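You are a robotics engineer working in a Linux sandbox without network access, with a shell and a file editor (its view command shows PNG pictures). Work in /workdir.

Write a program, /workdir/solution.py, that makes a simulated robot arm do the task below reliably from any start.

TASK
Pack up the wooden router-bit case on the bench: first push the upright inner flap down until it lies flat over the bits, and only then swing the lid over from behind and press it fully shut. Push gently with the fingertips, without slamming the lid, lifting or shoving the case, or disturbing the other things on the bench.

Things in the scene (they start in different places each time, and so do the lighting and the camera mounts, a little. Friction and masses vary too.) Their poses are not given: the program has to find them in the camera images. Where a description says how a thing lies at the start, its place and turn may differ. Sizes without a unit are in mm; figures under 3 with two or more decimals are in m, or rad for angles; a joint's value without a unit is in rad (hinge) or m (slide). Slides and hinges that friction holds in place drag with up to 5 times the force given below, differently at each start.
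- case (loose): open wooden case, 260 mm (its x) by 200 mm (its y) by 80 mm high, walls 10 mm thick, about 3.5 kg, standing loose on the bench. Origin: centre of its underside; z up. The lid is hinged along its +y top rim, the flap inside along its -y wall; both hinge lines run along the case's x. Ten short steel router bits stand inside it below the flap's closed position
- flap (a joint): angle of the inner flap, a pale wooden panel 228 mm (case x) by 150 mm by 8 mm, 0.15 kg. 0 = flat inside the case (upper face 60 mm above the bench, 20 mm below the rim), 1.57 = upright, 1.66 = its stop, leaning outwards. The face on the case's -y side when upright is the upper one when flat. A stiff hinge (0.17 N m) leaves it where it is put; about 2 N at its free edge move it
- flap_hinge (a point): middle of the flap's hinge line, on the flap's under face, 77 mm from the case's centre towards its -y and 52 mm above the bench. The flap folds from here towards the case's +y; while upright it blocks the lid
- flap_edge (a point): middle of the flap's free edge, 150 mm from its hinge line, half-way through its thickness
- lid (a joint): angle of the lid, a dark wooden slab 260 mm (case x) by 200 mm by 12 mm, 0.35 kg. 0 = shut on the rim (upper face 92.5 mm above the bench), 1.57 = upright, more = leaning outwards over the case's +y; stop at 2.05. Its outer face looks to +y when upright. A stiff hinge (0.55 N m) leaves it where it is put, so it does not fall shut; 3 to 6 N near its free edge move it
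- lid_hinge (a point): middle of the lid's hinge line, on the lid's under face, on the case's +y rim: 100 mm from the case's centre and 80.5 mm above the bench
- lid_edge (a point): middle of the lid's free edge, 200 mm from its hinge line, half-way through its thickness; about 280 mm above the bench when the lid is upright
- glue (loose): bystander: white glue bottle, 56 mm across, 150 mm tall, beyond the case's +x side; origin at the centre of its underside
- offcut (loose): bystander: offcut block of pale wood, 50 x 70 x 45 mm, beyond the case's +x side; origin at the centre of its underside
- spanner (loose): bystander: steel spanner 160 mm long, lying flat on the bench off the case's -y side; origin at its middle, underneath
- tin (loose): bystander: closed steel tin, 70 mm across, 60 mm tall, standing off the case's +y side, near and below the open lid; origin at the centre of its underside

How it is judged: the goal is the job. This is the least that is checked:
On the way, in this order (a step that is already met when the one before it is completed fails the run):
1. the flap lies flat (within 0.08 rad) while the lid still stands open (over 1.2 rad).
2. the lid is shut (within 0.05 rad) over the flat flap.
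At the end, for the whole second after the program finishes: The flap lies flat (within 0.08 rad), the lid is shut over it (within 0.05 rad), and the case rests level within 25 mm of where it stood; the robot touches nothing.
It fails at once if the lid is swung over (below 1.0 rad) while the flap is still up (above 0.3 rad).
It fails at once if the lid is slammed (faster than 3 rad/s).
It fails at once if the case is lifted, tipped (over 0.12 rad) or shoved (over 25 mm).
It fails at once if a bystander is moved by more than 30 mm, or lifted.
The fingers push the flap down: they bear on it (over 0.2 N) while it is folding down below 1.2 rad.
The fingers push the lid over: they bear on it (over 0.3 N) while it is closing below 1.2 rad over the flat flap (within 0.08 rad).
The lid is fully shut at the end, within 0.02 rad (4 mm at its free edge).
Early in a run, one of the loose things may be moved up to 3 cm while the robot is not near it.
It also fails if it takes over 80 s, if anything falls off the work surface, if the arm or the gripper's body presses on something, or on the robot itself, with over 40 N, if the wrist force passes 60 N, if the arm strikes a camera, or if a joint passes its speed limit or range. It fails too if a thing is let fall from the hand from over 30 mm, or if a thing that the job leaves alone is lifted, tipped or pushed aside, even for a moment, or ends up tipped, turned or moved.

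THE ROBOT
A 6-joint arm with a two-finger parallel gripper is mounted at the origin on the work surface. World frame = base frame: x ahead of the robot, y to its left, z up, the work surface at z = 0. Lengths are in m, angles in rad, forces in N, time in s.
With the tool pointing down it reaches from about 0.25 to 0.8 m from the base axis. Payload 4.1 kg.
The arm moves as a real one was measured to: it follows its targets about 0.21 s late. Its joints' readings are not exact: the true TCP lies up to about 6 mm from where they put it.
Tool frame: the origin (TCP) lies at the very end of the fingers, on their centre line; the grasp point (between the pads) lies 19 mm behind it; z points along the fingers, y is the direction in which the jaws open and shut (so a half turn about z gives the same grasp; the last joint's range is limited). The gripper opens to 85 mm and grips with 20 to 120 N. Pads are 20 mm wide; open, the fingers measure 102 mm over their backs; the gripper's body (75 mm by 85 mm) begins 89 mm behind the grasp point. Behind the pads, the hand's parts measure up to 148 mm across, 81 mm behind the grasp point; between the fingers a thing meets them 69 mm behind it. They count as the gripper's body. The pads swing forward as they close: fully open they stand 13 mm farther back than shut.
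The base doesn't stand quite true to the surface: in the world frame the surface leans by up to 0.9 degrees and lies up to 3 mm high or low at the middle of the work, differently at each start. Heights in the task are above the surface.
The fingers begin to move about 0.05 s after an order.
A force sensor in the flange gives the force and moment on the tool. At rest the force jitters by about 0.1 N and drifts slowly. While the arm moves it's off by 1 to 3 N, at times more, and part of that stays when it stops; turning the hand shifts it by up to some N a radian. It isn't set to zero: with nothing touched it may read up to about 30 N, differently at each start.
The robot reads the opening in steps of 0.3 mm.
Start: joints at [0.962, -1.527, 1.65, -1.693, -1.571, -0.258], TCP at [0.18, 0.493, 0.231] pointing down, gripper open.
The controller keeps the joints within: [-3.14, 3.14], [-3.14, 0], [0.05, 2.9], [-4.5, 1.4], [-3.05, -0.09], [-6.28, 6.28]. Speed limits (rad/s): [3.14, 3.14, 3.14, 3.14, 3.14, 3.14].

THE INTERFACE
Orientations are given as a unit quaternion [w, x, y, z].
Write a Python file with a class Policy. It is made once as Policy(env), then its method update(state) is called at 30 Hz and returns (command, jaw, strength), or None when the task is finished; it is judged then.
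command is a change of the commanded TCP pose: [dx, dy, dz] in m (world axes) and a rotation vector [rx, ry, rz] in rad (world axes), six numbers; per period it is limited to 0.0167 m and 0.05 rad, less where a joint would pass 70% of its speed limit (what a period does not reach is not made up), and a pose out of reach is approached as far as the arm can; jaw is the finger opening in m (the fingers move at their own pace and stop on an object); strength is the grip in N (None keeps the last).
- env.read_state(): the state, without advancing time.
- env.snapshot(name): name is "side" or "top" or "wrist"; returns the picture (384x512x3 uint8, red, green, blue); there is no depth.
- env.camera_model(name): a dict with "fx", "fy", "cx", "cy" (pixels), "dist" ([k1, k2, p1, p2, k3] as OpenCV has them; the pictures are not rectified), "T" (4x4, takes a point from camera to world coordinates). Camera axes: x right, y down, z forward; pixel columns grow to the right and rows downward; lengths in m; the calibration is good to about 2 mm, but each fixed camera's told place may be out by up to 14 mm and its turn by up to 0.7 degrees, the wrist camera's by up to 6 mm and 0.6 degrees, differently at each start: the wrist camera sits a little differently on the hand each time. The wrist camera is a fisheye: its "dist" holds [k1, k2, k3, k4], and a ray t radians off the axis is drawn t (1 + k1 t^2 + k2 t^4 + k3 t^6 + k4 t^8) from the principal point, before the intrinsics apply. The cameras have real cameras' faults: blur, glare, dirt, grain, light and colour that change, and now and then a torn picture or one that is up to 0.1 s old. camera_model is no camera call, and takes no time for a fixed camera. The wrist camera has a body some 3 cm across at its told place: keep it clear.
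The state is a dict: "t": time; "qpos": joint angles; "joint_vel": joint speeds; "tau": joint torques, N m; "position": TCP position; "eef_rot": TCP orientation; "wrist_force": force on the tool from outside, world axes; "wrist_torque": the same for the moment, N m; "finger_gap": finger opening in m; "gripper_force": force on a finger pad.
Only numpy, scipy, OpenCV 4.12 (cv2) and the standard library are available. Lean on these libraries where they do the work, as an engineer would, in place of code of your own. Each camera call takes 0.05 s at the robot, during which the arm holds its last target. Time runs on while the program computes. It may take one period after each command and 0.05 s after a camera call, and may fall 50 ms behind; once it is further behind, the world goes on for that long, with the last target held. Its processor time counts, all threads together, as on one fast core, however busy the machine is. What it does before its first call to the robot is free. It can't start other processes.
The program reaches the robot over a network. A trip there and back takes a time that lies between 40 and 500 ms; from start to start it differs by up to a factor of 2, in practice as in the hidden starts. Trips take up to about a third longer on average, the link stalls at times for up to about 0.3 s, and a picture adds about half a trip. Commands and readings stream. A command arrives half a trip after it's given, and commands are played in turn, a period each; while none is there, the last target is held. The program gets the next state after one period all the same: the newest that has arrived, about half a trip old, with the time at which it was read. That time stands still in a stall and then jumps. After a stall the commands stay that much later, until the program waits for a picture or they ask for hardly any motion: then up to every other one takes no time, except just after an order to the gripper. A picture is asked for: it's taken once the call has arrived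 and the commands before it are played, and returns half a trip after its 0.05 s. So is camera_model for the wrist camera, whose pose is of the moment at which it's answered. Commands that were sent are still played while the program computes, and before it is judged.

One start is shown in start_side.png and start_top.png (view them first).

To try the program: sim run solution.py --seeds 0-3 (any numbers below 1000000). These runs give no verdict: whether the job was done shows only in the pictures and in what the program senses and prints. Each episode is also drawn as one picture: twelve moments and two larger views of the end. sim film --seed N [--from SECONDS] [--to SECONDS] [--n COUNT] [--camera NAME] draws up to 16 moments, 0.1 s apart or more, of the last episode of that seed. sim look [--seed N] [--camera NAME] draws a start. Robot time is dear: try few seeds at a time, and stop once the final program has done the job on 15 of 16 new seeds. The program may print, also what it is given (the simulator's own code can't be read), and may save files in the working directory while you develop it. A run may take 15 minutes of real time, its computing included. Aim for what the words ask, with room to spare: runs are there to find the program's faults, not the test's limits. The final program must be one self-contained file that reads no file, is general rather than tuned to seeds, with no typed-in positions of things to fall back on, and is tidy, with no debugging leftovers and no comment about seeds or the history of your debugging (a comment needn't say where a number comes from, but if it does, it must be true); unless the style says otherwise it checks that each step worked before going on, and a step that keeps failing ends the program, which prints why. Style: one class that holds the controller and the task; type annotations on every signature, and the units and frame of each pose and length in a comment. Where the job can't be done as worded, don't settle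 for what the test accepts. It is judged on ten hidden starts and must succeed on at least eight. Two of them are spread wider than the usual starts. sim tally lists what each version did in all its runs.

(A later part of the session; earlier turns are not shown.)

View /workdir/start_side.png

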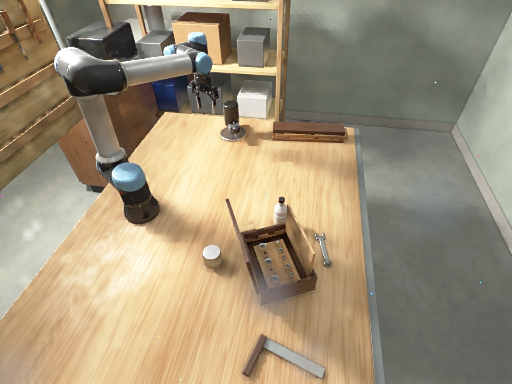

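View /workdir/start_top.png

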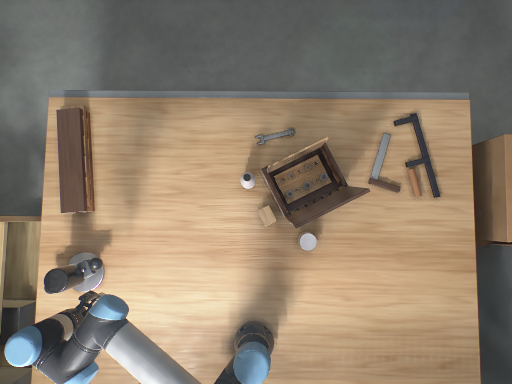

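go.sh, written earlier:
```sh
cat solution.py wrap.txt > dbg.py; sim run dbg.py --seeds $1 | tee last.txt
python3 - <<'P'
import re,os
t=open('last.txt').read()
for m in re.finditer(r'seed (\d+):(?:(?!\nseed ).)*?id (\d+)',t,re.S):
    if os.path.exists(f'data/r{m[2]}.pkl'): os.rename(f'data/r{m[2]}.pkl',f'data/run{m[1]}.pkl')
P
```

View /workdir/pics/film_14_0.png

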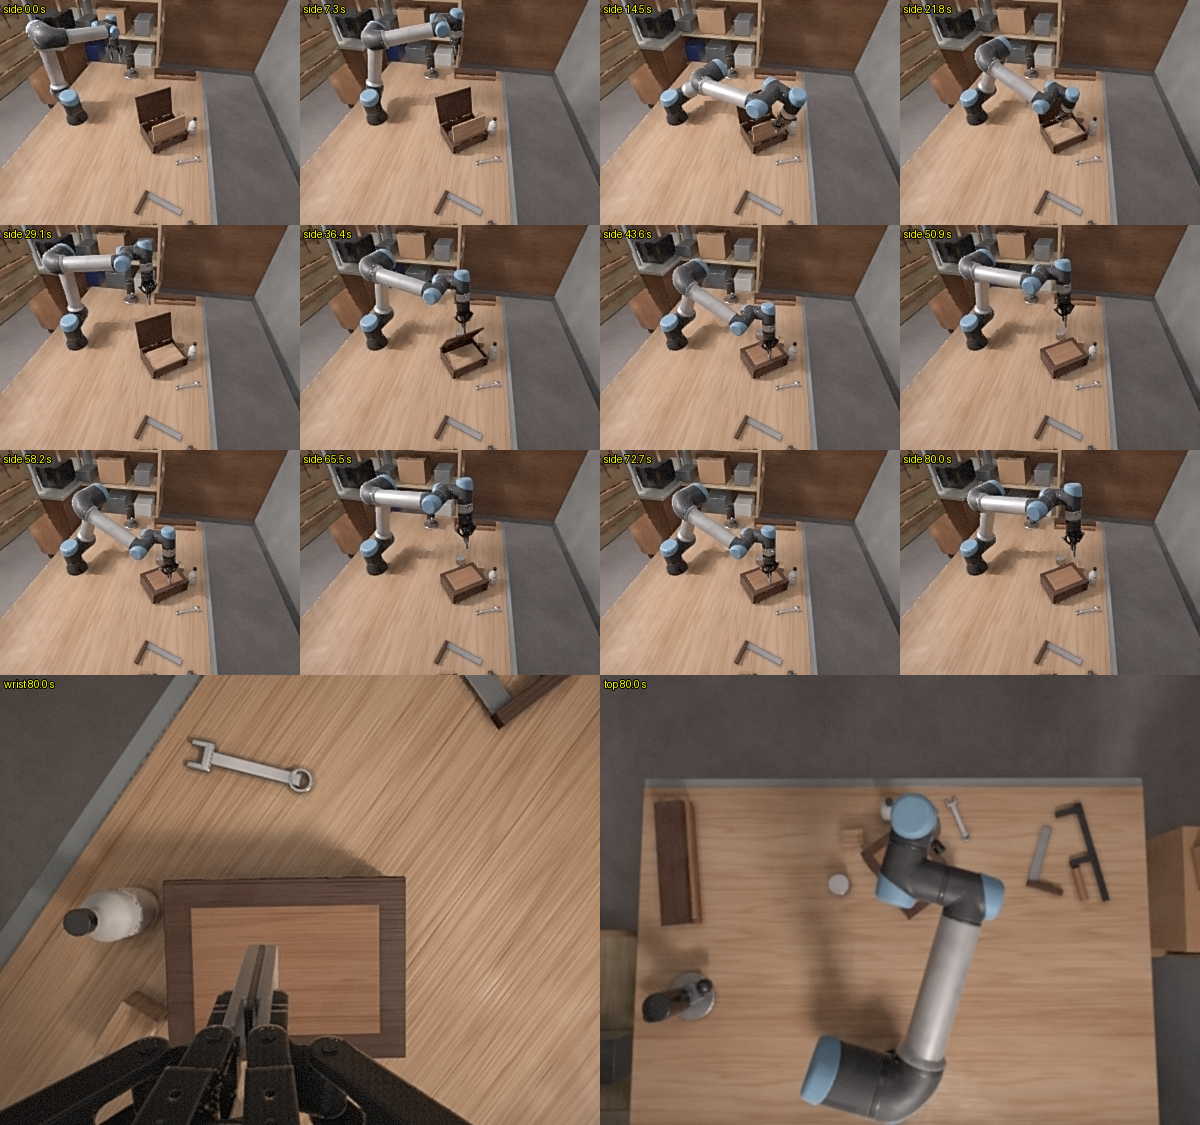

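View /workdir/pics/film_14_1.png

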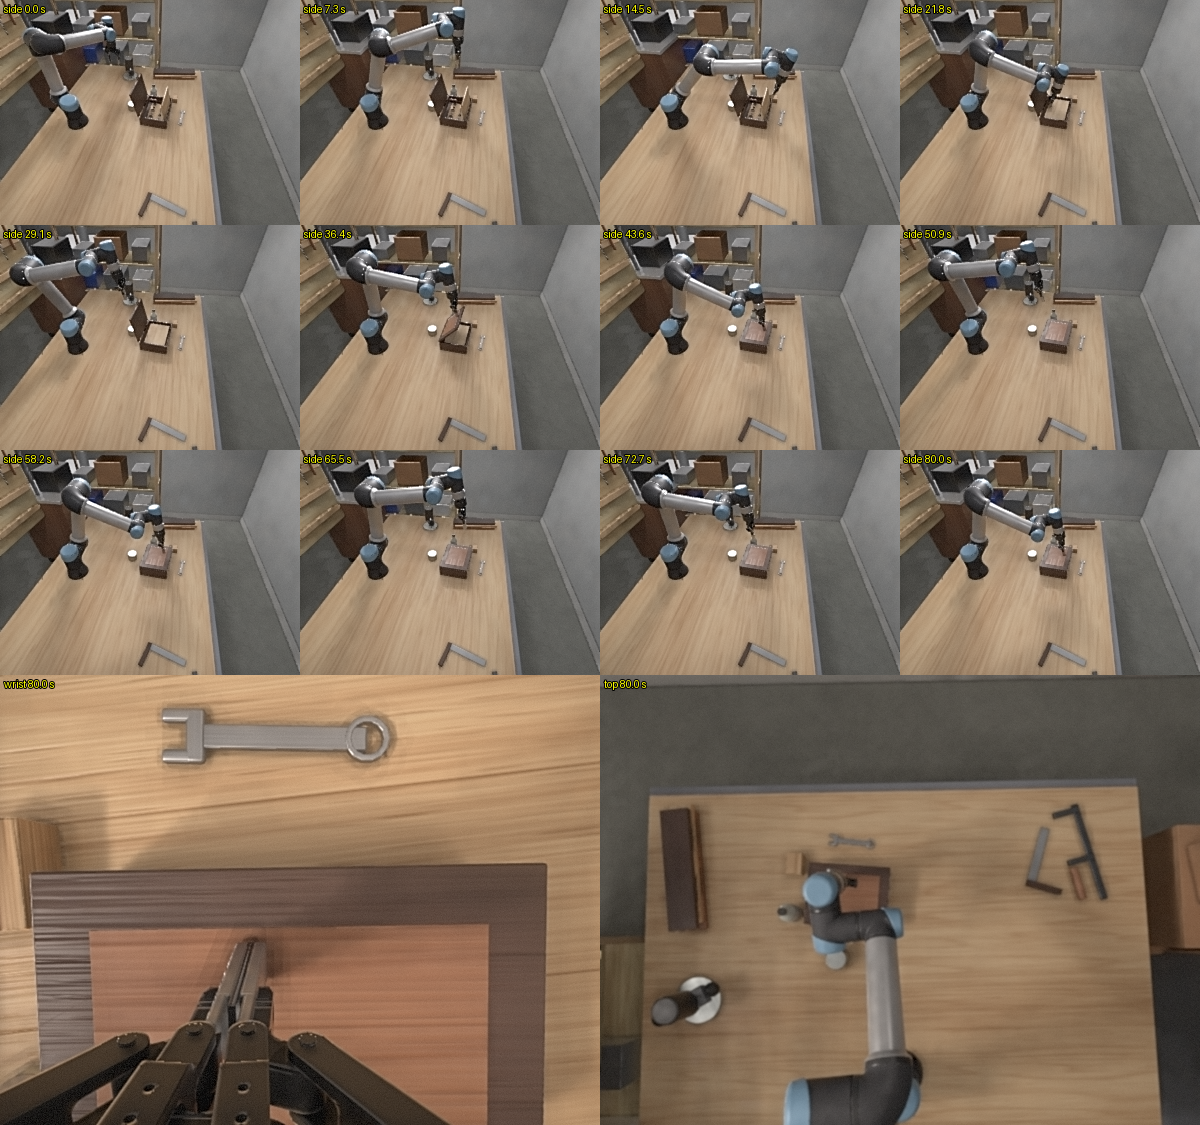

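```bash
cd /workdir; python3 - <<'E'
s=open('solution.py').read()
def rep(a,b):
    global s
    assert a in s,a
    s=s.replace(a,b)
rep("0.0125), 0.3, False)","0.0125), 0.55, False)")
rep("""PRESS_GAP = 0.014  # m above the shut panel, where the arc ends and the slow press begins
HEIGHT_TOLERANCE = 0.012  # m, between the expected and the felt height of a stop
""","""# m, allowed between the expected and the felt height of a stop; the flap's stop gauges the lid's.
HEIGHT_DOUBT = {LID: 0.006, FLAP: 0.013}
PRESS_MARGIN = 0.003  # m, the slow press covers this much more than the doubt, above and below
SEEN_SHUT = 0.2  # rad, coarse: only touch can tell that a panel is on its stop
ASIDE = 0.6  # rad about the base, takes the arm out of both cameras' view of the case
""")
rep("0.05, 0.004  # m/s","0.05, 0.003  # m/s")
rep("""FREE_LIMIT = 15.0  # N, stops a move that should touch nothing
""","""DESCENT_LIMIT = 15.0  # N, stops the way down behind a panel
TRAVEL_LIMIT = 35.0  # N, stops a swing; turning the hand shifts the reading
""")
rep("ATTEMPTS = 3\n","ATTEMPTS = 3\nLAST_PUSH_START = 60.0  # s, a push that begins later might not end within the 80 s\n")
rep("TRAVEL_SPEED, PUSH_LIMIT[FLAP])","TRAVEL_SPEED, TRAVEL_LIMIT)")
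rep("FREE_LIMIT","DESCENT_LIMIT")
rep("last = PRESS_GAP / inner","last = (HEIGHT_DOUBT[link] + PRESS_MARGIN) / inner")
rep("expected = self.position[2] - PRESS_GAP","gap = HEIGHT_DOUBT[link] + PRESS_MARGIN\n        expected = self.position[2] - gap")
rep("expected - 1.5 * HEIGHT_TOLERANCE","expected - gap - PRESS_MARGIN")
rep("                self.height = height #DBG\n","")
rep("> HEIGHT_TOLERANCE","> HEIGHT_DOUBT[link]")
a=s.index("    def track(");b=s.index("    # ------------------------------------------------------------------ motion")
s=s[:a]+'''    def track(self, link: Optional[int] = None) -> bool:
        """Finds the case again near its last pose; the given panel may stand at any angle."""
        for _ in range(ATTEMPTS):
            views = self.capture()
            if link is None:
                guesses = [self.match(views, self.case, 0.04)[1]]
            else:
                bands = np.split(np.linspace(0.0, OPEN_STOP[link], 12), [1, 6])  # shut, ajar, open
                guesses = [self.best_match(views, self.case, link, band, 0.04) for band in bands]
            cases = [self.refine(views, guess, calibrate=False)[0] for guess in guesses]
            supports = [self.support(views, case) for case in cases]
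            self.last = (cases, supports) #DBG
            if max(supports) >= MIN_SUPPORT:
                self.case = cases[int(np.argmax(supports))]
                return True
        return False

'''+s[b:]
a=s.index("    def shut(");b=s.index("    def task(")
s=s[:a]+'''    def shut(self, link: int) -> Steps:
        """Pushes a panel until both touch and sight say it is shut. Returns why not, or None."""
        fault = None
        for _ in range(ATTEMPTS):
            if self.state["t"] > LAST_PUSH_START:
                return "there is no time left for another push"
            if not (yield from self.travel(link, self.stroke(link)[0])):
                return "the hand met something on its way"
            if link == FLAP and not self.track():  # the case may have been moved meanwhile
                return "the case was lost from sight"
            fault = yield from self.push(link)
            # The flap is inspected from where the lid's push will begin.
            aside = Rotation.from_euler("z", ASIDE).apply(np.r_[self.case[:2], 0.0])
            if not (yield from self.travel(LID, self.stroke(LID)[0] if link == FLAP else aside)):
                return "the hand met something on its way"
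            if not self.track(link):
                return "the case was lost from sight"
            if fault is None and self.case[ANGLE[link]] > SEEN_SHUT:
                fault = f"it is seen standing at {self.case[ANGLE[link]]:.2f} rad"
            if fault is None:
                return None
            print(f"The {NAME[link]} is not shut: {fault}.")
        return fault

'''+s[b:]
open('solution.py','w').write(s)
s=open('wrap.txt').read()
s=s.replace("'sup %.2f'%s.sup)","'sup',[(round(float(c[S_ANG(link)]),2),round(u,2)) for c,u in zip(*s.last)])").replace("Base=Policy","Base=Policy\nS_ANG=lambda l:ANGLE.get(l,4)").replace("s.looks if a is None else []","s.looks")
open('wrap.txt','w').write(s)
E
bash go.sh 8-11; python3 plot.py 8 9 10 11
```

View /workdir/p.png

```text
seed 8: ran (52.21 s, 3.26 s of it while the program computed)
  peaks (forces smoothed over 0.04 s; joint_speed as a share of its limit): {'wrist_N': 24.36, 'joint_speed': 0.46}
  printed:
    locate True [0.529 0.162 5.018 1.758 1.352] [ 1.  2.  1.  2. -7. -3.]
    id 934037
    t=9.0 track None True [0.529 0.162 5.017 1.756 1.352] sup [(1.35, 0.92)]
    t=18.4-23.4 press 2 drag [0.221 2.62  5.462] height 3.5
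    t=27.8 track 2 True [0.528 0.161 5.015 1.762 0.006] sup [(0.01, 0.94), (0.01, 0.94), (0.45, 0.87)]
    t=40.5-44.4 press 1 drag [-0.909 -2.15   4.412] height -1.1
    t=49.0 track 1 True [ 0.529  0.162  5.018 -0.     0.006] sup [(-0.0, 0.94), (-0.0, 0.94), (1.3, 0.51)]
    The flap is flat and the lid is shut.
seed 9: ran (54.24 s, 3.38 s of it while the program computed)
  peaks (forces smoothed over 0.04 s; joint_speed as a share of its limit): {'wrist_N': 25.62, 'joint_speed': 0.21}
  printed:
    locate True [ 0.654 -0.049  3.106  1.981  1.57 ] [-2. 11. -7. 12. -2. -4.]
    id 933207
    t=9.3 track None True [ 0.653 -0.049  3.107  1.982  1.56 ] sup [(1.56, 0.98)]
    t=18.9-24.2 press 2 drag [-0.62  -3.79   8.164] height 2.9
    t=28.7 track 2 True [ 0.653 -0.05   3.107  1.969  0.065] sup [(0.02, 0.99), (0.07, 0.99), (0.38, 0.91)]
    t=42.4-46.5 press 1 drag [-2.014 -1.844  2.79 ] height -1.6
    t=51.2 track 1 True [ 0.653 -0.05   3.105 -0.008  0.065] sup [(-0.01, 1.0), (-0.01, 1.0), (1.44, 0.7)]
    The flap is flat and the lid is shut.
seed 10: ran (50.36 s, 3.28 s of it while the program computed)
  peaks (forces smoothed over 0.04 s; joint_speed as a share of its limit): {'wrist_N': 22.64, 'joint_speed': 0.55}
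  printed:
    locate True [ 0.521 -0.055  4.734  1.747  1.663] [-6.  2. -2.  0. 11.  1.]
    id 934248
    t=8.9 track None True [ 0.521 -0.055  4.736  1.744  1.666] sup [(1.67, 0.89)]
    t=18.3-22.6 press 2 drag [-1.929  2.904  3.28 ] height 5.1
    t=27.0 track 2 True [ 0.521 -0.055  4.739  1.746  0.036] sup [(0.03, 0.95), (0.04, 0.95), (0.55, 0.86)]
    t=39.2-42.9 press 1 drag [-2.099  0.643  4.017] height -0.7
    t=47.5 track 1 True [ 0.521 -0.055  4.738  0.001  0.036] sup [(0.0, 0.94), (0.0, 0.93), (1.45, 0.5)]
    The flap is flat and the lid is shut.
seed 11: ran (54.73 s, 3.86 s of it while the program computed)
  peaks (forces smoothed over 0.04 s; joint_speed as a share of its limit): {'wrist_N': 21.34, 'joint_speed': 0.23}
  printed:
    locate True [ 0.64  -0.133  2.55   1.818  1.366] [-0. -9. -8. -7.  2.  2.]
    id 933460
    t=10.2 track None True [ 0.639 -0.131  2.547  1.82   1.357] sup [(1.36, 0.87)]
    t=19.8-24.8 press 2 drag [2.882 1.592 1.808] height 2.9
    t=29.2 track 2 True [ 0.64  -0.133  2.549  1.82  -0.012] sup [(-0.01, 0.99), (0.03, 0.97), (0.15, 0.97)]
    t=42.4-46.6 press 1 drag [3.118 1.85  4.699] height -1.1
    t=51.3 track 1 True [ 0.641 -0.133  2.558 -0.008 -0.012] sup [(-0.01, 0.93), (-0.01, 0.93), (1.36, 0.43)]
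    The flap is flat and the lid is shut.
seed 8 drawn, picture: /workdir/pics/film_18_8.png
seed 9 drawn, picture: /workdir/pics/film_18_9.png
seed 10 drawn, picture: /workdir/pics/film_18_10.png
seed 11 drawn, picture: /workdir/pics/film_18_11.png
4 run
```

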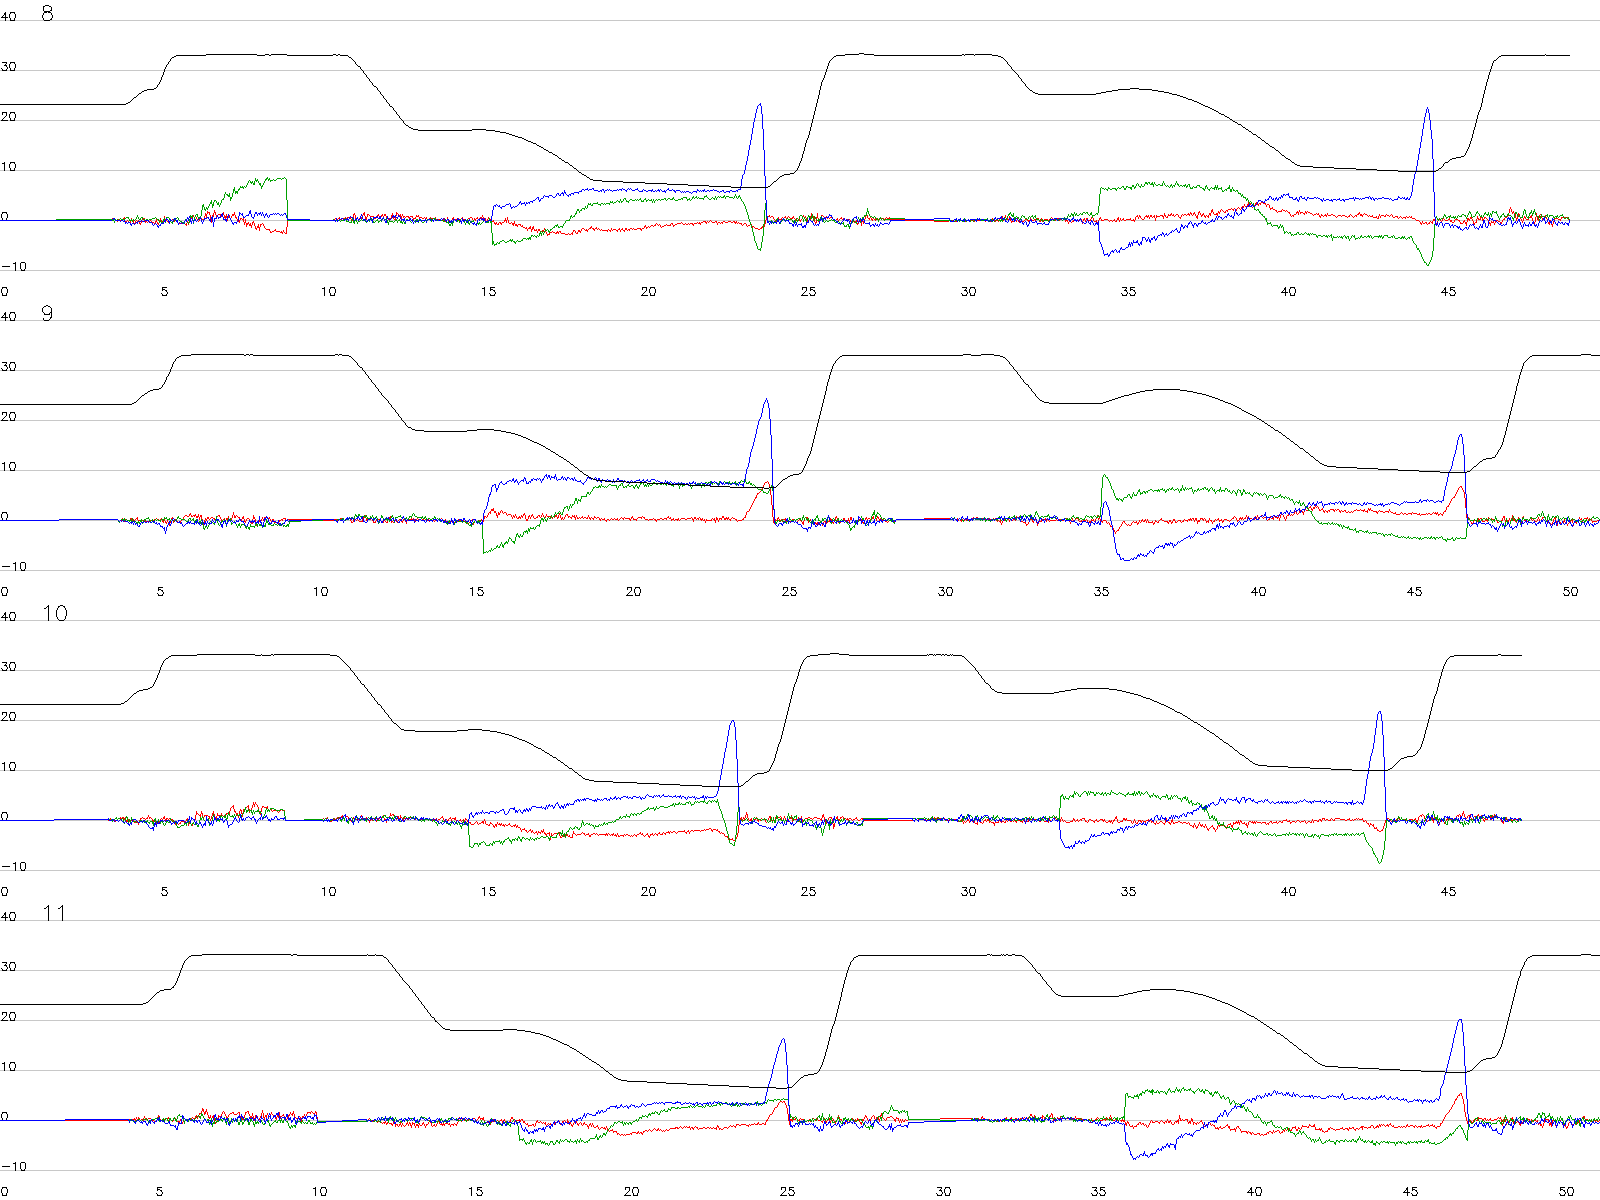

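```bash
cd /workdir; python3 - <<'E'
s=open('solution.py').read()
def rep(a,b):
    global s
    assert a in s,a
    s=s.replace(a,b)
rep("PUSH_RADIUS = {LID: (0.168, 0.178), FLAP: (0.120, 0.128)}  # m, hinge to TCP: shut, upright","PUSH_RADIUS = {LID: (0.151, 0.187), FLAP: (0.115, 0.130)}  # m, hinge to TCP: shut, fully open")
rep("        arc = HINGE[link] + np.interp(angles, [0.0, np.pi / 2], [inner, outer]) * along + depth * normal","        radius = inner + (outer - inner) * (angles / OPEN_STOP[link]) ** 1.5\n        arc = HINGE[link] + radius * along + depth * normal")
rep("(LENGTH[link] - outer)","(LENGTH[link] - radius[0, 0])")
rep("FLAP: 0.013}","FLAP: 0.014}")
rep("""        views = []
        for name, shift in zip(CAMERAS, self.shift):
""","""        # Red separates the two woods best; the median of three drops a torn picture.
        rounds = [[np.float32(self.env.snapshot(name)[..., 0]) for name in CAMERAS] for _ in range(3)]
        views = []
        for name, shift, shots in zip(CAMERAS, self.shift, zip(*rounds)):
""")
rep("""            # Red separates the two woods best; the median of three drops a torn picture.
            shots = [np.float32(self.env.snapshot(name)[..., 0]) for _ in range(3)]
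""","")
open('solution.py','w').write(s)
s=open('off.py').read()
s=s.replace("s.d=d;s.i=0","s.d=d;s.i={'top':0,'side':0}").replace("s.i+=1; return s.d[n][s.i%len(s.d[n])]","s.i[n]+=1; return s.d[n][s.i[n]%len(s.d[n])]")
open('off.py','w').write(s)
E
cat > ver.py <<'E'
from off import *
from multiprocessing import Pool
def one(sd):
    L=pickle.load(open(f'data/run{sd}.pkl','rb'))['looks'];out=[];ims=[]
    for k,link,lab in ((1,S.FLAP,'flap open'),(2,S.FLAP,'flap shut'),(2,S.LID,'lid open'),(3,S.LID,'lid shut')):
        d=L[k];p=S.Policy(Env(d));p.shift=d['shift'];p.case=d['before'].copy() if lab!='lid open' else d['case'].copy();ok=p.track(link)
        out.append(f"{lab} {p.case[S.ANGLE[link]]:.2f} "+str([(round(float(c[S.ANGLE[link]]),2),round(u,2)) for c,u in zip(*p.last)]))
        if lab!='lid open': ims.append(draw(p,d,p.capture(),p.case,240))
    errs=[]
    for a in (0,1.6,3.1,4.7):
        d=L[1];p=S.Policy(Env(d));p.shift=d['shift'];p.case=d['case']+[.03*np.cos(a),.03*np.sin(a),.1*np.cos(2*a),0,0];p.track();errs.append(np.linalg.norm(p.case[:2]-d['case'][:2])*1000)
    return f"{sd}\n  "+"\n  ".join(out)+f"\n  nudge err {np.round(errs,1)}",np.hstack(ims)
if __name__=='__main__':
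    with Pool(4) as P: R=P.map(one,sys.argv[1:])
    for r in R: print(r[0])
    I=[r[1] for r in R][:6]
    cv2.imwrite('m.png',np.vstack([np.hstack(I[i:i+2]) for i in range(0,len(I)-1,2)]))
E
cat > sweep.py <<'E'
from off import *
from kin import fk
from scipy.spatial.transform import Rotation as R
from multiprocessing import Pool
d=pickle.load(open('data/s0.pkl','rb'))
RT=np.array([[0,1,0],[-1,0,0],[0,0,1.]])
def ik(q,p,Rm):
    for _ in range(6):
        F=fk(q);t=F[-1][:3,3]+.2084*F[-1][:3,2]
        e=np.r_[p-t,R.from_matrix(Rm@(F[-1][:3,:3]@RT).T).as_rotvec()]
        if np.abs(e).max()<1e-4:break
        ax=[np.array([0,0,1.])]+[f[:3,2] for f in F[:5]];o=[np.zeros(3)]+[f[:3,3] for f in F[:5]]
        J=np.array([np.r_[np.cross(a,t-b),a] for a,b in zip(ax,o)]).T
        q=q+np.linalg.solve(J.T@J+1e-6*np.eye(6),J.T@e)
    return q,F,np.abs(e).max()
def seg(P,a,b):
    t=np.clip((P-a)@(b-a)/((b-a)@(b-a)),0,1);return np.linalg.norm(P-a-t[...,None]*(b-a),axis=-1)
def one(c):
    p=S.Policy(Env(d));p.case=np.array(c);traj=[];p.forces.append(p.tare)
    def nos():
        return;yield
    p.settle=nos
    def run(g,tag):
        for a in g: traj.append((p.position,p.rotation.as_matrix(),tag,np.linalg.norm(a[0][:3]),np.linalg.norm(a[0][3:])))
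    run(p.rise(),0)
    for l in (S.FLAP,S.LID):
        pts=p.stroke(l);run(p.travel(l,pts[0]),0);run(p.move(l,np.linspace(np.r_[pts[0,:2],.33],pts[0],8),.08,99),0 if l==S.FLAP else 1)
        run(p.move(l,pts[1:],.05,99),0 if l==S.FLAP else 2);run(p.rise(),0 if l==S.FLAP else 2)
    run(p.travel(S.LID,R.from_euler('z',.6).apply(np.r_[c[:2],0])),2)
    q=d['state']['qpos'];Q=[];err=0;self_=1;lid=1;cam=1
    Rl,Ol=p.links(p.case)
    for P,Rm,tag,*_ in traj:
        q,F,e=ik(q,P,Rm);Q.append(q);err=max(err,e);o=[f[:3,3] for f in F];z=F[0][:3,2]
        C=P+Rm@[.081,.019,-.189];hand=P-np.linspace(.1,.3,6)[:,None]*Rm[:,2]
        caps=[(o[0]+.138*z,o[1]+.138*z,.06),(o[1],o[2],.045),(np.zeros(3),o[0]+[0,0,.03],.075)]
        self_=min(self_,*[seg(hand,a,b).min()-r-.06 for a,b,r in caps])
        cam=min(cam,*[seg(C,a,b)-r-.02 for a,b,r in caps+[(o[2],o[3],.05),(o[3]-.06*F[3][:3,2],o[4],.045)]])
        if tag==0:
            pts=np.vstack([np.linspace(o[1],o[2],12),np.linspace(o[2]-.03*z,o[3]+.03*z,5),np.linspace(o[3],o[4],4),hand,C]);rad=np.r_[[.05]*12,[.058]*9,[.045]*6,.02]
            loc=(pts-Ol[1])@Rl[1];lid=min(lid,(np.linalg.norm(loc-np.clip(loc,[-.13,-.2,0],[.13,0,.012]),axis=1)-rad).min())
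    Q=np.array(Q)
    return [*c[:3],err,np.abs(np.diff(Q,axis=0)).max()*30/3.14,self_,cam,lid,Q[:,2].min(),Q[:,2].max(),Q[:,4].min(),Q[:,4].max(),np.abs(Q[:,5]).max(),max(t[3] for t in traj),max(t[4] for t in traj)]
if __name__=='__main__':
    C=[(x,y,a,l,1.5) for x,y in((.42,0),(.45,-.25),(.45,.25),(.68,-.2),(.68,.22)) for a in np.arange(0,6.28,.785) for l in (1.62,2.03)]
    with Pool(4) as P: r=np.array(P.map(one,C))
    print('x y yaw err speed self cam lid q3min q3max q5min q5max q6 dp dr')
    for k in range(5): b=r[16*k:16*k+16];print(b.min(0),b.max(0),sep='\n');print()
E
export OMP_NUM_THREADS=1 OPENBLAS_NUM_THREADS=1; python3 ver.py 8 9 10 11; python3 sweep.py
```

View /workdir/m.png

```text
8
  flap open 1.35 [(-0.27, 0.65), (0.87, 0.81), (1.35, 0.92)]
  flap shut 0.01 [(0.01, 0.94), (0.01, 0.94), (0.45, 0.87)]
  lid open 1.76 [(-0.19, 0.88), (1.02, 0.62), (1.76, 0.94)]
  lid shut -0.00 [(-0.0, 0.94), (-0.0, 0.94), (1.3, 0.51)]
  nudge err [0. 0. 0. 0.]
9
  flap open 1.50 [(-0.0, 0.68), (0.85, 0.81), (1.5, 0.98)]
  flap shut 0.07 [(0.02, 0.99), (0.07, 0.99), (0.38, 0.91)]
  lid open 1.97 [(-0.06, 0.82), (-0.03, 0.79), (1.97, 0.99)]
  lid shut -0.01 [(-0.01, 1.0), (-0.01, 1.0), (1.44, 0.7)]
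  nudge err [0. 0. 0. 0.]
10
  flap open 1.66 [(-0.01, 0.67), (0.71, 0.66), (1.66, 0.89)]
  flap shut 0.04 [(0.03, 0.95), (0.04, 0.95), (0.55, 0.86)]
  lid open 1.75 [(-0.17, 0.76), (-0.12, 0.76), (1.75, 0.95)]
  lid shut 0.00 [(0.0, 0.94), (0.0, 0.93), (1.45, 0.5)]
  nudge err [0. 0. 0. 0.]
11
  flap open 1.35 [(0.03, 0.66), (0.05, 0.66), (1.35, 0.87)]
  flap shut -0.01 [(-0.01, 0.99), (0.03, 0.97), (0.15, 0.97)]
  lid open 1.82 [(-0.04, 0.9), (-0.01, 0.69), (1.82, 0.98)]
  lid shut -0.01 [(-0.01, 0.93), (-0.01, 0.93), (1.36, 0.43)]
  nudge err [0.  0.  0.1 0.1]
x y yaw err speed self cam lid q3min q3max q5min q5max q6 dp dr
[ 0.42   0.     0.     0.     0.221  0.058  0.044  0.033  0.565  2.189 -1.831 -1.473  0.492  0.008  0.016]
[ 0.42   0.     5.495  0.     0.556  0.061  0.08   0.077  1.395  2.346 -1.634 -1.311  4.921  0.008  0.03 ]

[ 0.45  -0.25   0.     0.     0.261  0.058  0.044  0.041  0.564  1.942 -1.829 -1.522  0.688  0.008  0.015]
[ 0.45  -0.25   5.495  0.     0.593  0.061  0.08   0.077  1.126  2.284 -1.705 -1.311  5.154  0.008  0.026]

[ 0.45   0.25   0.     0.     0.262  0.059  0.044  0.045  0.564  1.957 -1.829 -1.513  0.939  0.008  0.013]
[ 0.45   0.25   5.495  0.     0.586  0.061  0.08   0.077  1.096  2.265 -1.675 -1.311  4.048  0.008  0.03 ]

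[ 0.68  -0.2    0.     0.     0.261  0.059  0.044  0.041  0.326  1.649 -1.827 -1.435  0.698  0.008  0.013]
[ 0.68  -0.2    5.495  0.     0.71   0.061  0.08   0.077  0.568  1.921 -1.671 -1.311  4.737  0.008  0.026]

[ 0.68   0.22   0.     0.     0.257  0.059  0.046  0.044  0.212  1.649 -1.826 -1.446  0.78   0.008  0.018]
[ 0.68   0.22   5.495  0.     0.76   0.061  0.08   0.077  0.569  1.912 -1.696 -1.311  4.043  0.008  0.03 ]
```

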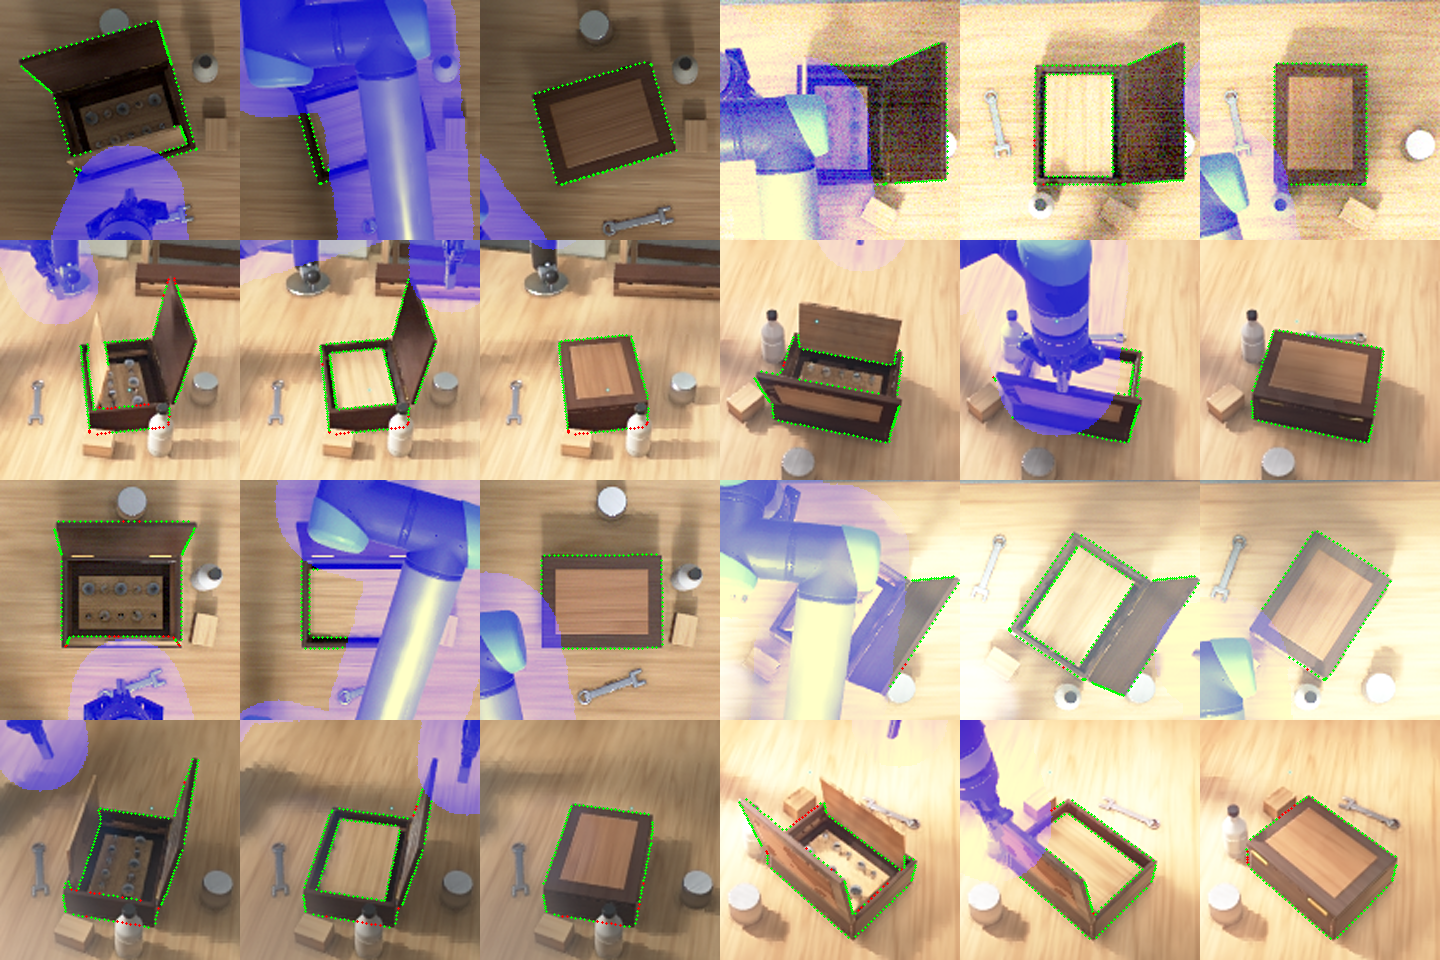

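```bash
cd /workdir; python3 - <<'E'
s=open('solution.py').read()
def rep(a,b):
    global s
    assert a in s,a
    s=s.replace(a,b)
a=s.index("    def hand(");b=s.index("    def move(")
s=s[:a]+'''    def within_reach(self, position: Array, rotation: Rotation) -> Rotation:
        """Leans the hand towards or away from the base until the arm reaches this TCP (m, world) well."""
        across = np.array([position[1], -position[0], 0.0]) / np.hypot(position[0], position[1])
        for _ in range(70):
            fault = self.reach_fault(position, rotation.apply([0.0, 0.0, 1.0]))
            if not fault:
                break
            rotation = Rotation.from_rotvec(0.01 * fault * across) * rotation
        return rotation

    def hand(self, link: int, position: Array) -> Rotation:
        """The hand's rotation (tool to world) for pushing a panel with the TCP at position (m, world):
        jaws along the hinge, wrist camera away from the lid, leaning back so that the tips lead."""
        angles = [self.case[2], np.pi - SIDE[link] * LEAN[link], np.pi / 2]
        return self.within_reach(position, Rotation.from_euler("ZXZ", angles))

'''+s[b:]
rep("        arrived = yield from self.follow(points, list(turns),","        rotations = [self.within_reach(point, turn) for point, turn in zip(points, turns)]\n        arrived = yield from self.follow(points, rotations,")
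rep("def track(self, link: Optional[int] = None) -> bool:\n        \"\"\"Finds the case again near its last pose; the given panel may stand at any angle.\"\"\"",
    "def track(self, link: Optional[int] = None, felt_shut: bool = False) -> bool:\n        \"\"\"Finds the case again near its last pose; the given panel may stand at any angle.\n        If the panel's stop was felt, a near tie between the fits goes to the shut one.\"\"\"")
rep("            self.last = (cases","            supports[0] += 0.04 * felt_shut\n            self.last = (cases")
rep("if not self.track(link):","if not self.track(link, felt_shut=fault is None):")
rep("""                fault = "it resisted too much"
""","""                fault = "it resisted too much"
                away = self.position + 0.03 * self.force() / np.linalg.norm(self.force())
                yield from self.follow(away[None], [self.rotation], APPROACH_SPEED, np.inf)
""")
rep("""            if fault is None:
                return None
""","""            if fault is None:
                print(f"The {NAME[link]} is on its stop; {self.describe()}.")
                return None
""")
rep("""    def stroke(""",'''    def describe(self) -> str:
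        """What is known of the case, for the operator."""
        x, y, yaw, lid, flap = self.case
        return (f"case at ({x:.3f}, {y:.3f}, {self.bench:.4f}) m, yaw {yaw:.2f}, "
                f"flap {flap:.2f}, lid {lid:.2f} rad")

    def stroke(''')
rep("""            return
        yield from self.settle()
""","""            return
        print(f"Found the {self.describe()}.")
        yield from self.settle()
""")
rep("        return (yield from self.follow(top[None]","        yield from self.follow(top[None]")
rep("TRAVEL_SPEED, np.inf))","TRAVEL_SPEED, np.inf)")
open('solution.py','w').write(s)
s=open('wrap.txt').read()
s=s.replace("def track(s,link=None)","def track(s,link=None,felt_shut=False)").replace("super().track(link)","super().track(link,felt_shut)")
open('wrap.txt','w').write(s)
E
export OMP_NUM_THREADS=1 OPENBLAS_NUM_THREADS=1; python3 sweep.py; bash go.sh 2-7; python3 plot.py 2 3 4 5 6 7
```

View /workdir/p.png

```text
x y yaw err speed self cam lid q3min q3max q5min q5max q6 dp dr
[ 0.42   0.     0.     0.     0.221  0.058  0.044  0.033  0.565  2.189 -1.831 -1.473  0.492  0.008  0.016]
[ 0.42   0.     5.495  0.     0.556  0.061  0.08   0.077  1.395  2.346 -1.634 -1.311  4.921  0.008  0.03 ]

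[ 0.45  -0.25   0.     0.     0.261  0.058  0.044  0.041  0.564  1.942 -1.829 -1.522  0.688  0.008  0.015]
[ 0.45  -0.25   5.495  0.     0.593  0.061  0.08   0.077  1.126  2.284 -1.705 -1.311  5.154  0.008  0.026]

[ 0.45   0.25   0.     0.     0.262  0.059  0.044  0.045  0.564  1.957 -1.829 -1.513  0.939  0.008  0.013]
[ 0.45   0.25   5.495  0.     0.586  0.061  0.08   0.077  1.096  2.265 -1.675 -1.311  4.048  0.008  0.03 ]

[ 0.68  -0.2    0.     0.     0.261  0.059  0.044  0.041  0.326  1.649 -1.827 -1.435  0.698  0.008  0.013]
[ 0.68  -0.2    5.495  0.     0.73   0.061  0.08   0.077  0.568  1.921 -1.671 -1.311  4.737  0.008  0.026]

[ 0.68   0.22   0.     0.     0.257  0.059  0.046  0.044  0.212  1.649 -1.826 -1.446  0.78   0.008  0.018]
[ 0.68   0.22   5.495  0.     0.821  0.061  0.08   0.077  0.569  1.912 -1.696 -1.311  4.043  0.008  0.03 ]

seed 2: ran (52.5 s, 3.13 s of it while the program computed)
  peaks (forces smoothed over 0.04 s; joint_speed as a share of its limit): {'wrist_N': 24.79, 'joint_speed': 0.25}
  printed:
    locate True [ 0.595 -0.008  3.281  1.961  1.466] [-6.  0.  0. -1. -0. -4.]
    Found the case at (0.595, -0.008, 0.0000) m, yaw 3.28, flap 1.47, lid 1.96 rad.
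    id 307
    t=8.4 track None True [ 0.595 -0.007  3.278  1.963  1.461] sup [(1.46, 0.97)]
    t=17.9-23.4 press 2 drag [ 1.518 -3.201  8.214] height 3.5
    t=27.8 track 2 True [ 0.595 -0.008  3.277  1.954  0.044] sup [(0.04, 0.99), (0.06, 0.95), (0.2, 0.96)]
    The flap is on its stop; case at (0.595, -0.008, 0.0035) m, yaw 3.28, flap 0.04, lid 1.95 rad.
    t=40.9-44.8 press 1 drag [0.411 3.615 5.048] height -0.8
    t=49.4 track 1 True [ 0.595 -0.009  3.291 -0.002  0.044] sup [(-0.0, 0.96), (0.11, 0.89), (1.4, 0.55)]
    The lid is on its stop; case at (0.595, -0.009, 0.0028) m, yaw 3.29, flap 0.04, lid -0.00 rad.
    The flap is flat and the lid is shut.
seed 3: ran (50.71 s, 3.42 s of it while the program computed)
  peaks (forces smoothed over 0.04 s; joint_speed as a share of its limit): {'wrist_N': 23.83, 'joint_speed': 0.4}
  printed:
    locate True [ 0.576 -0.016  3.57   1.72   1.669] [-4. -2.  1. -3. -2. -3.]
    Found the case at (0.576, -0.016, 0.0000) m, yaw 3.57, flap 1.67, lid 1.72 rad.
    id 947
    t=8.3 track None True [ 0.577 -0.016  3.566  1.719  1.697] sup [(1.7, 0.82)]
    t=17.5-22.8 press 2 drag [0.631 0.261 1.304] height 2.7
    t=27.1 track 2 True [ 0.577 -0.016  3.57   1.722 -0.001] sup [(-0.0, 0.86), (0.02, 0.82), (0.43, 0.72)]
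    The flap is on its stop; case at (0.577, -0.016, 0.0027) m, yaw 3.57, flap -0.00, lid 1.72 rad.
    t=39.0-43.3 press 1 drag [-0.412  3.705  6.257] height -2.2
    t=47.9 track 1 True [ 0.577 -0.016  3.576 -0.025 -0.001] sup [(-0.02, 0.85), (-0.02, 0.81), (1.5, 0.43)]
    The lid is on its stop; case at (0.577, -0.016, 0.0005) m, yaw 3.58, flap -0.00, lid -0.02 rad.
    The flap is flat and the lid is shut.
seed 4: ran (50.43 s, 3.11 s of it while the program computed)
  peaks (forces smoothed over 0.04 s; joint_speed as a share of its limit): {'wrist_N': 20.33, 'joint_speed': 0.28}
  printed:
    locate True [ 0.502 -0.06   0.252  1.852  1.626] [ 1. -1. -5.  1. -2. -0.]
    Found the case at (0.502, -0.060, 0.0000) m, yaw 0.25, flap 1.63, lid 1.85 rad.
    id 1290
    t=9.3 track None True [ 0.502 -0.06   0.253  1.852  1.629] sup [(1.63, 0.89)]
    t=18.5-22.3 press 2 drag [ 0.338 -1.475  0.202] height 6.7
    t=26.7 track 2 True [ 0.502 -0.06   0.254  1.851  0.007] sup [(0.01, 0.96), (0.01, 0.92), (0.59, 0.82)]
    The flap is on its stop; case at (0.502, -0.060, 0.0067) m, yaw 0.25, flap 0.01, lid 1.85 rad.
    t=39.1-42.7 press 1 drag [ 0.394 -2.285  4.158] height 0.0
    t=47.6 track 1 True [ 0.502 -0.061  0.257 -0.003  0.007] sup [(-0.0, 0.96), (0.01, 0.92), (1.12, 0.49)]
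    The lid is on its stop; case at (0.502, -0.061, 0.0068) m, yaw 0.26, flap 0.01, lid -0.00 rad.
    The flap is flat and the lid is shut.
seed 5: ran (51.24 s, 3.29 s of it while the program computed)
  peaks (forces smoothed over 0.04 s; joint_speed as a share of its limit): {'wrist_N': 23.41, 'joint_speed': 0.32}
  printed:
    locate True [0.565 0.159 2.198 1.953 1.381] [-1.  3. -8.  3.  3.  0.]
    Found the case at (0.565, 0.159, 0.0000) m, yaw 2.20, flap 1.38, lid 1.95 rad.
    id 1515
    t=8.5 track None True [0.566 0.159 2.196 1.963 1.261] sup [(1.26, 0.99)]
    t=17.6-22.1 press 2 drag [-1.739 -0.921  4.358] height 4.8
    t=26.6 track 2 True [0.564 0.159 2.201 1.947 0.036] sup [(0.04, 0.91), (0.04, 0.87), (0.75, 0.74)]
    The flap is on its stop; case at (0.564, 0.159, 0.0048) m, yaw 2.20, flap 0.04, lid 1.95 rad.
    t=39.5-43.4 press 1 drag [3.137 2.866 6.443] height 0.1
    t=48.2 track 1 True [ 0.565  0.159  2.197 -0.004  0.036] sup [(-0.0, 0.95), (-0.0, 0.91), (1.6, 0.56)]
    The lid is on its stop; case at (0.565, 0.159, 0.0049) m, yaw 2.20, flap 0.04, lid -0.00 rad.
    The flap is flat and the lid is shut.
seed 6: ran (49.76 s, 3.32 s of it while the program computed)
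  peaks (forces smoothed over 0.04 s; joint_speed as a share of its limit): {'wrist_N': 27.93, 'joint_speed': 0.43}
  printed:
    locate True [0.498 0.089 4.001 1.696 1.338] [-9. -6. -2. -8.  5. -3.]
    Found the case at (0.498, 0.089, 0.0000) m, yaw 4.00, flap 1.34, lid 1.70 rad.
    id 563741
    t=8.3 track None True [0.498 0.089 4.001 1.696 1.339] sup [(1.34, 0.89)]
    t=17.8-21.7 press 2 drag [-0.523 -0.842  2.296] height 7.2
    t=26.0 track 2 True [ 0.498  0.088  4.     1.697 -0.001] sup [(-0.0, 0.92), (0.02, 0.88), (0.84, 0.79)]
    The flap is on its stop; case at (0.498, 0.088, 0.0072) m, yaw 4.00, flap -0.00, lid 1.70 rad.
    t=38.1-42.0 press 1 drag [-2.585  2.233  5.334] height -1.4
    t=46.5 track 1 True [ 0.499  0.088  3.996  0.005 -0.001] sup [(0.01, 0.98), (0.01, 0.94), (1.48, 0.5)]
    The lid is on its stop; case at (0.499, 0.088, 0.0058) m, yaw 4.00, flap -0.00, lid 0.01 rad.
    The flap is flat and the lid is shut.
seed 7: ran (49.73 s, 3.32 s of it while the program computed)
  peaks (forces smoothed over 0.04 s; joint_speed as a share of its limit): {'wrist_N': 21.95, 'joint_speed': 0.25}
  printed:
    locate True [0.532 0.152 0.583 1.841 1.339] [-7.  4. -2.  4.  4. -3.]
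    Found the case at (0.532, 0.152, 0.0000) m, yaw 0.58, flap 1.34, lid 1.84 rad.
    id 568152
    t=8.6 track None True [0.533 0.152 0.586 1.838 1.336] sup [(1.34, 0.93)]
    t=17.6-21.5 press 2 drag [ 5.011 -2.655  3.005] height 6.8
    t=25.9 track 2 True [0.533 0.153 0.585 1.841 0.019] sup [(0.02, 0.95), (0.02, 0.91), (0.41, 0.82)]
    The flap is on its stop; case at (0.533, 0.153, 0.0068) m, yaw 0.59, flap 0.02, lid 1.84 rad.
    t=38.0-42.0 press 1 drag [ 2.293 -2.534  5.48 ] height -0.4
    t=46.9 track 1 True [ 0.533  0.153  0.577 -0.008  0.019] sup [(-0.01, 0.95), (0.28, 0.73), (1.03, 0.51)]
    The lid is on its stop; case at (0.533, 0.153, 0.0063) m, yaw 0.58, flap 0.02, lid -0.01 rad.
    The flap is flat and the lid is shut.
seed 2 drawn, picture: /workdir/pics/film_24_2.png
seed 3 drawn, picture: /workdir/pics/film_24_3.png
seed 4 drawn, picture: /workdir/pics/film_24_4.png
seed 5 drawn, picture: /workdir/pics/film_24_5.png
seed 6 drawn, picture: /workdir/pics/film_24_6.png
seed 7 drawn, picture: /workdir/pics/film_24_7.png
6 run
Traceback (most recent call last):
  File "/workdir/plot.py", line 4, in <module>
    d=pickle.load(open(f'data/run{sd}.pkl','rb'));L=d['log'];c=d['looks'][0]['case'][2] if d['looks'] else 0
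                  ~~~~^^^^^^^^^^^^^^^^^^^^^^^^^^
FileNotFoundError: [Errno 2] No such file or directory: 'data/run2.pkl'
```

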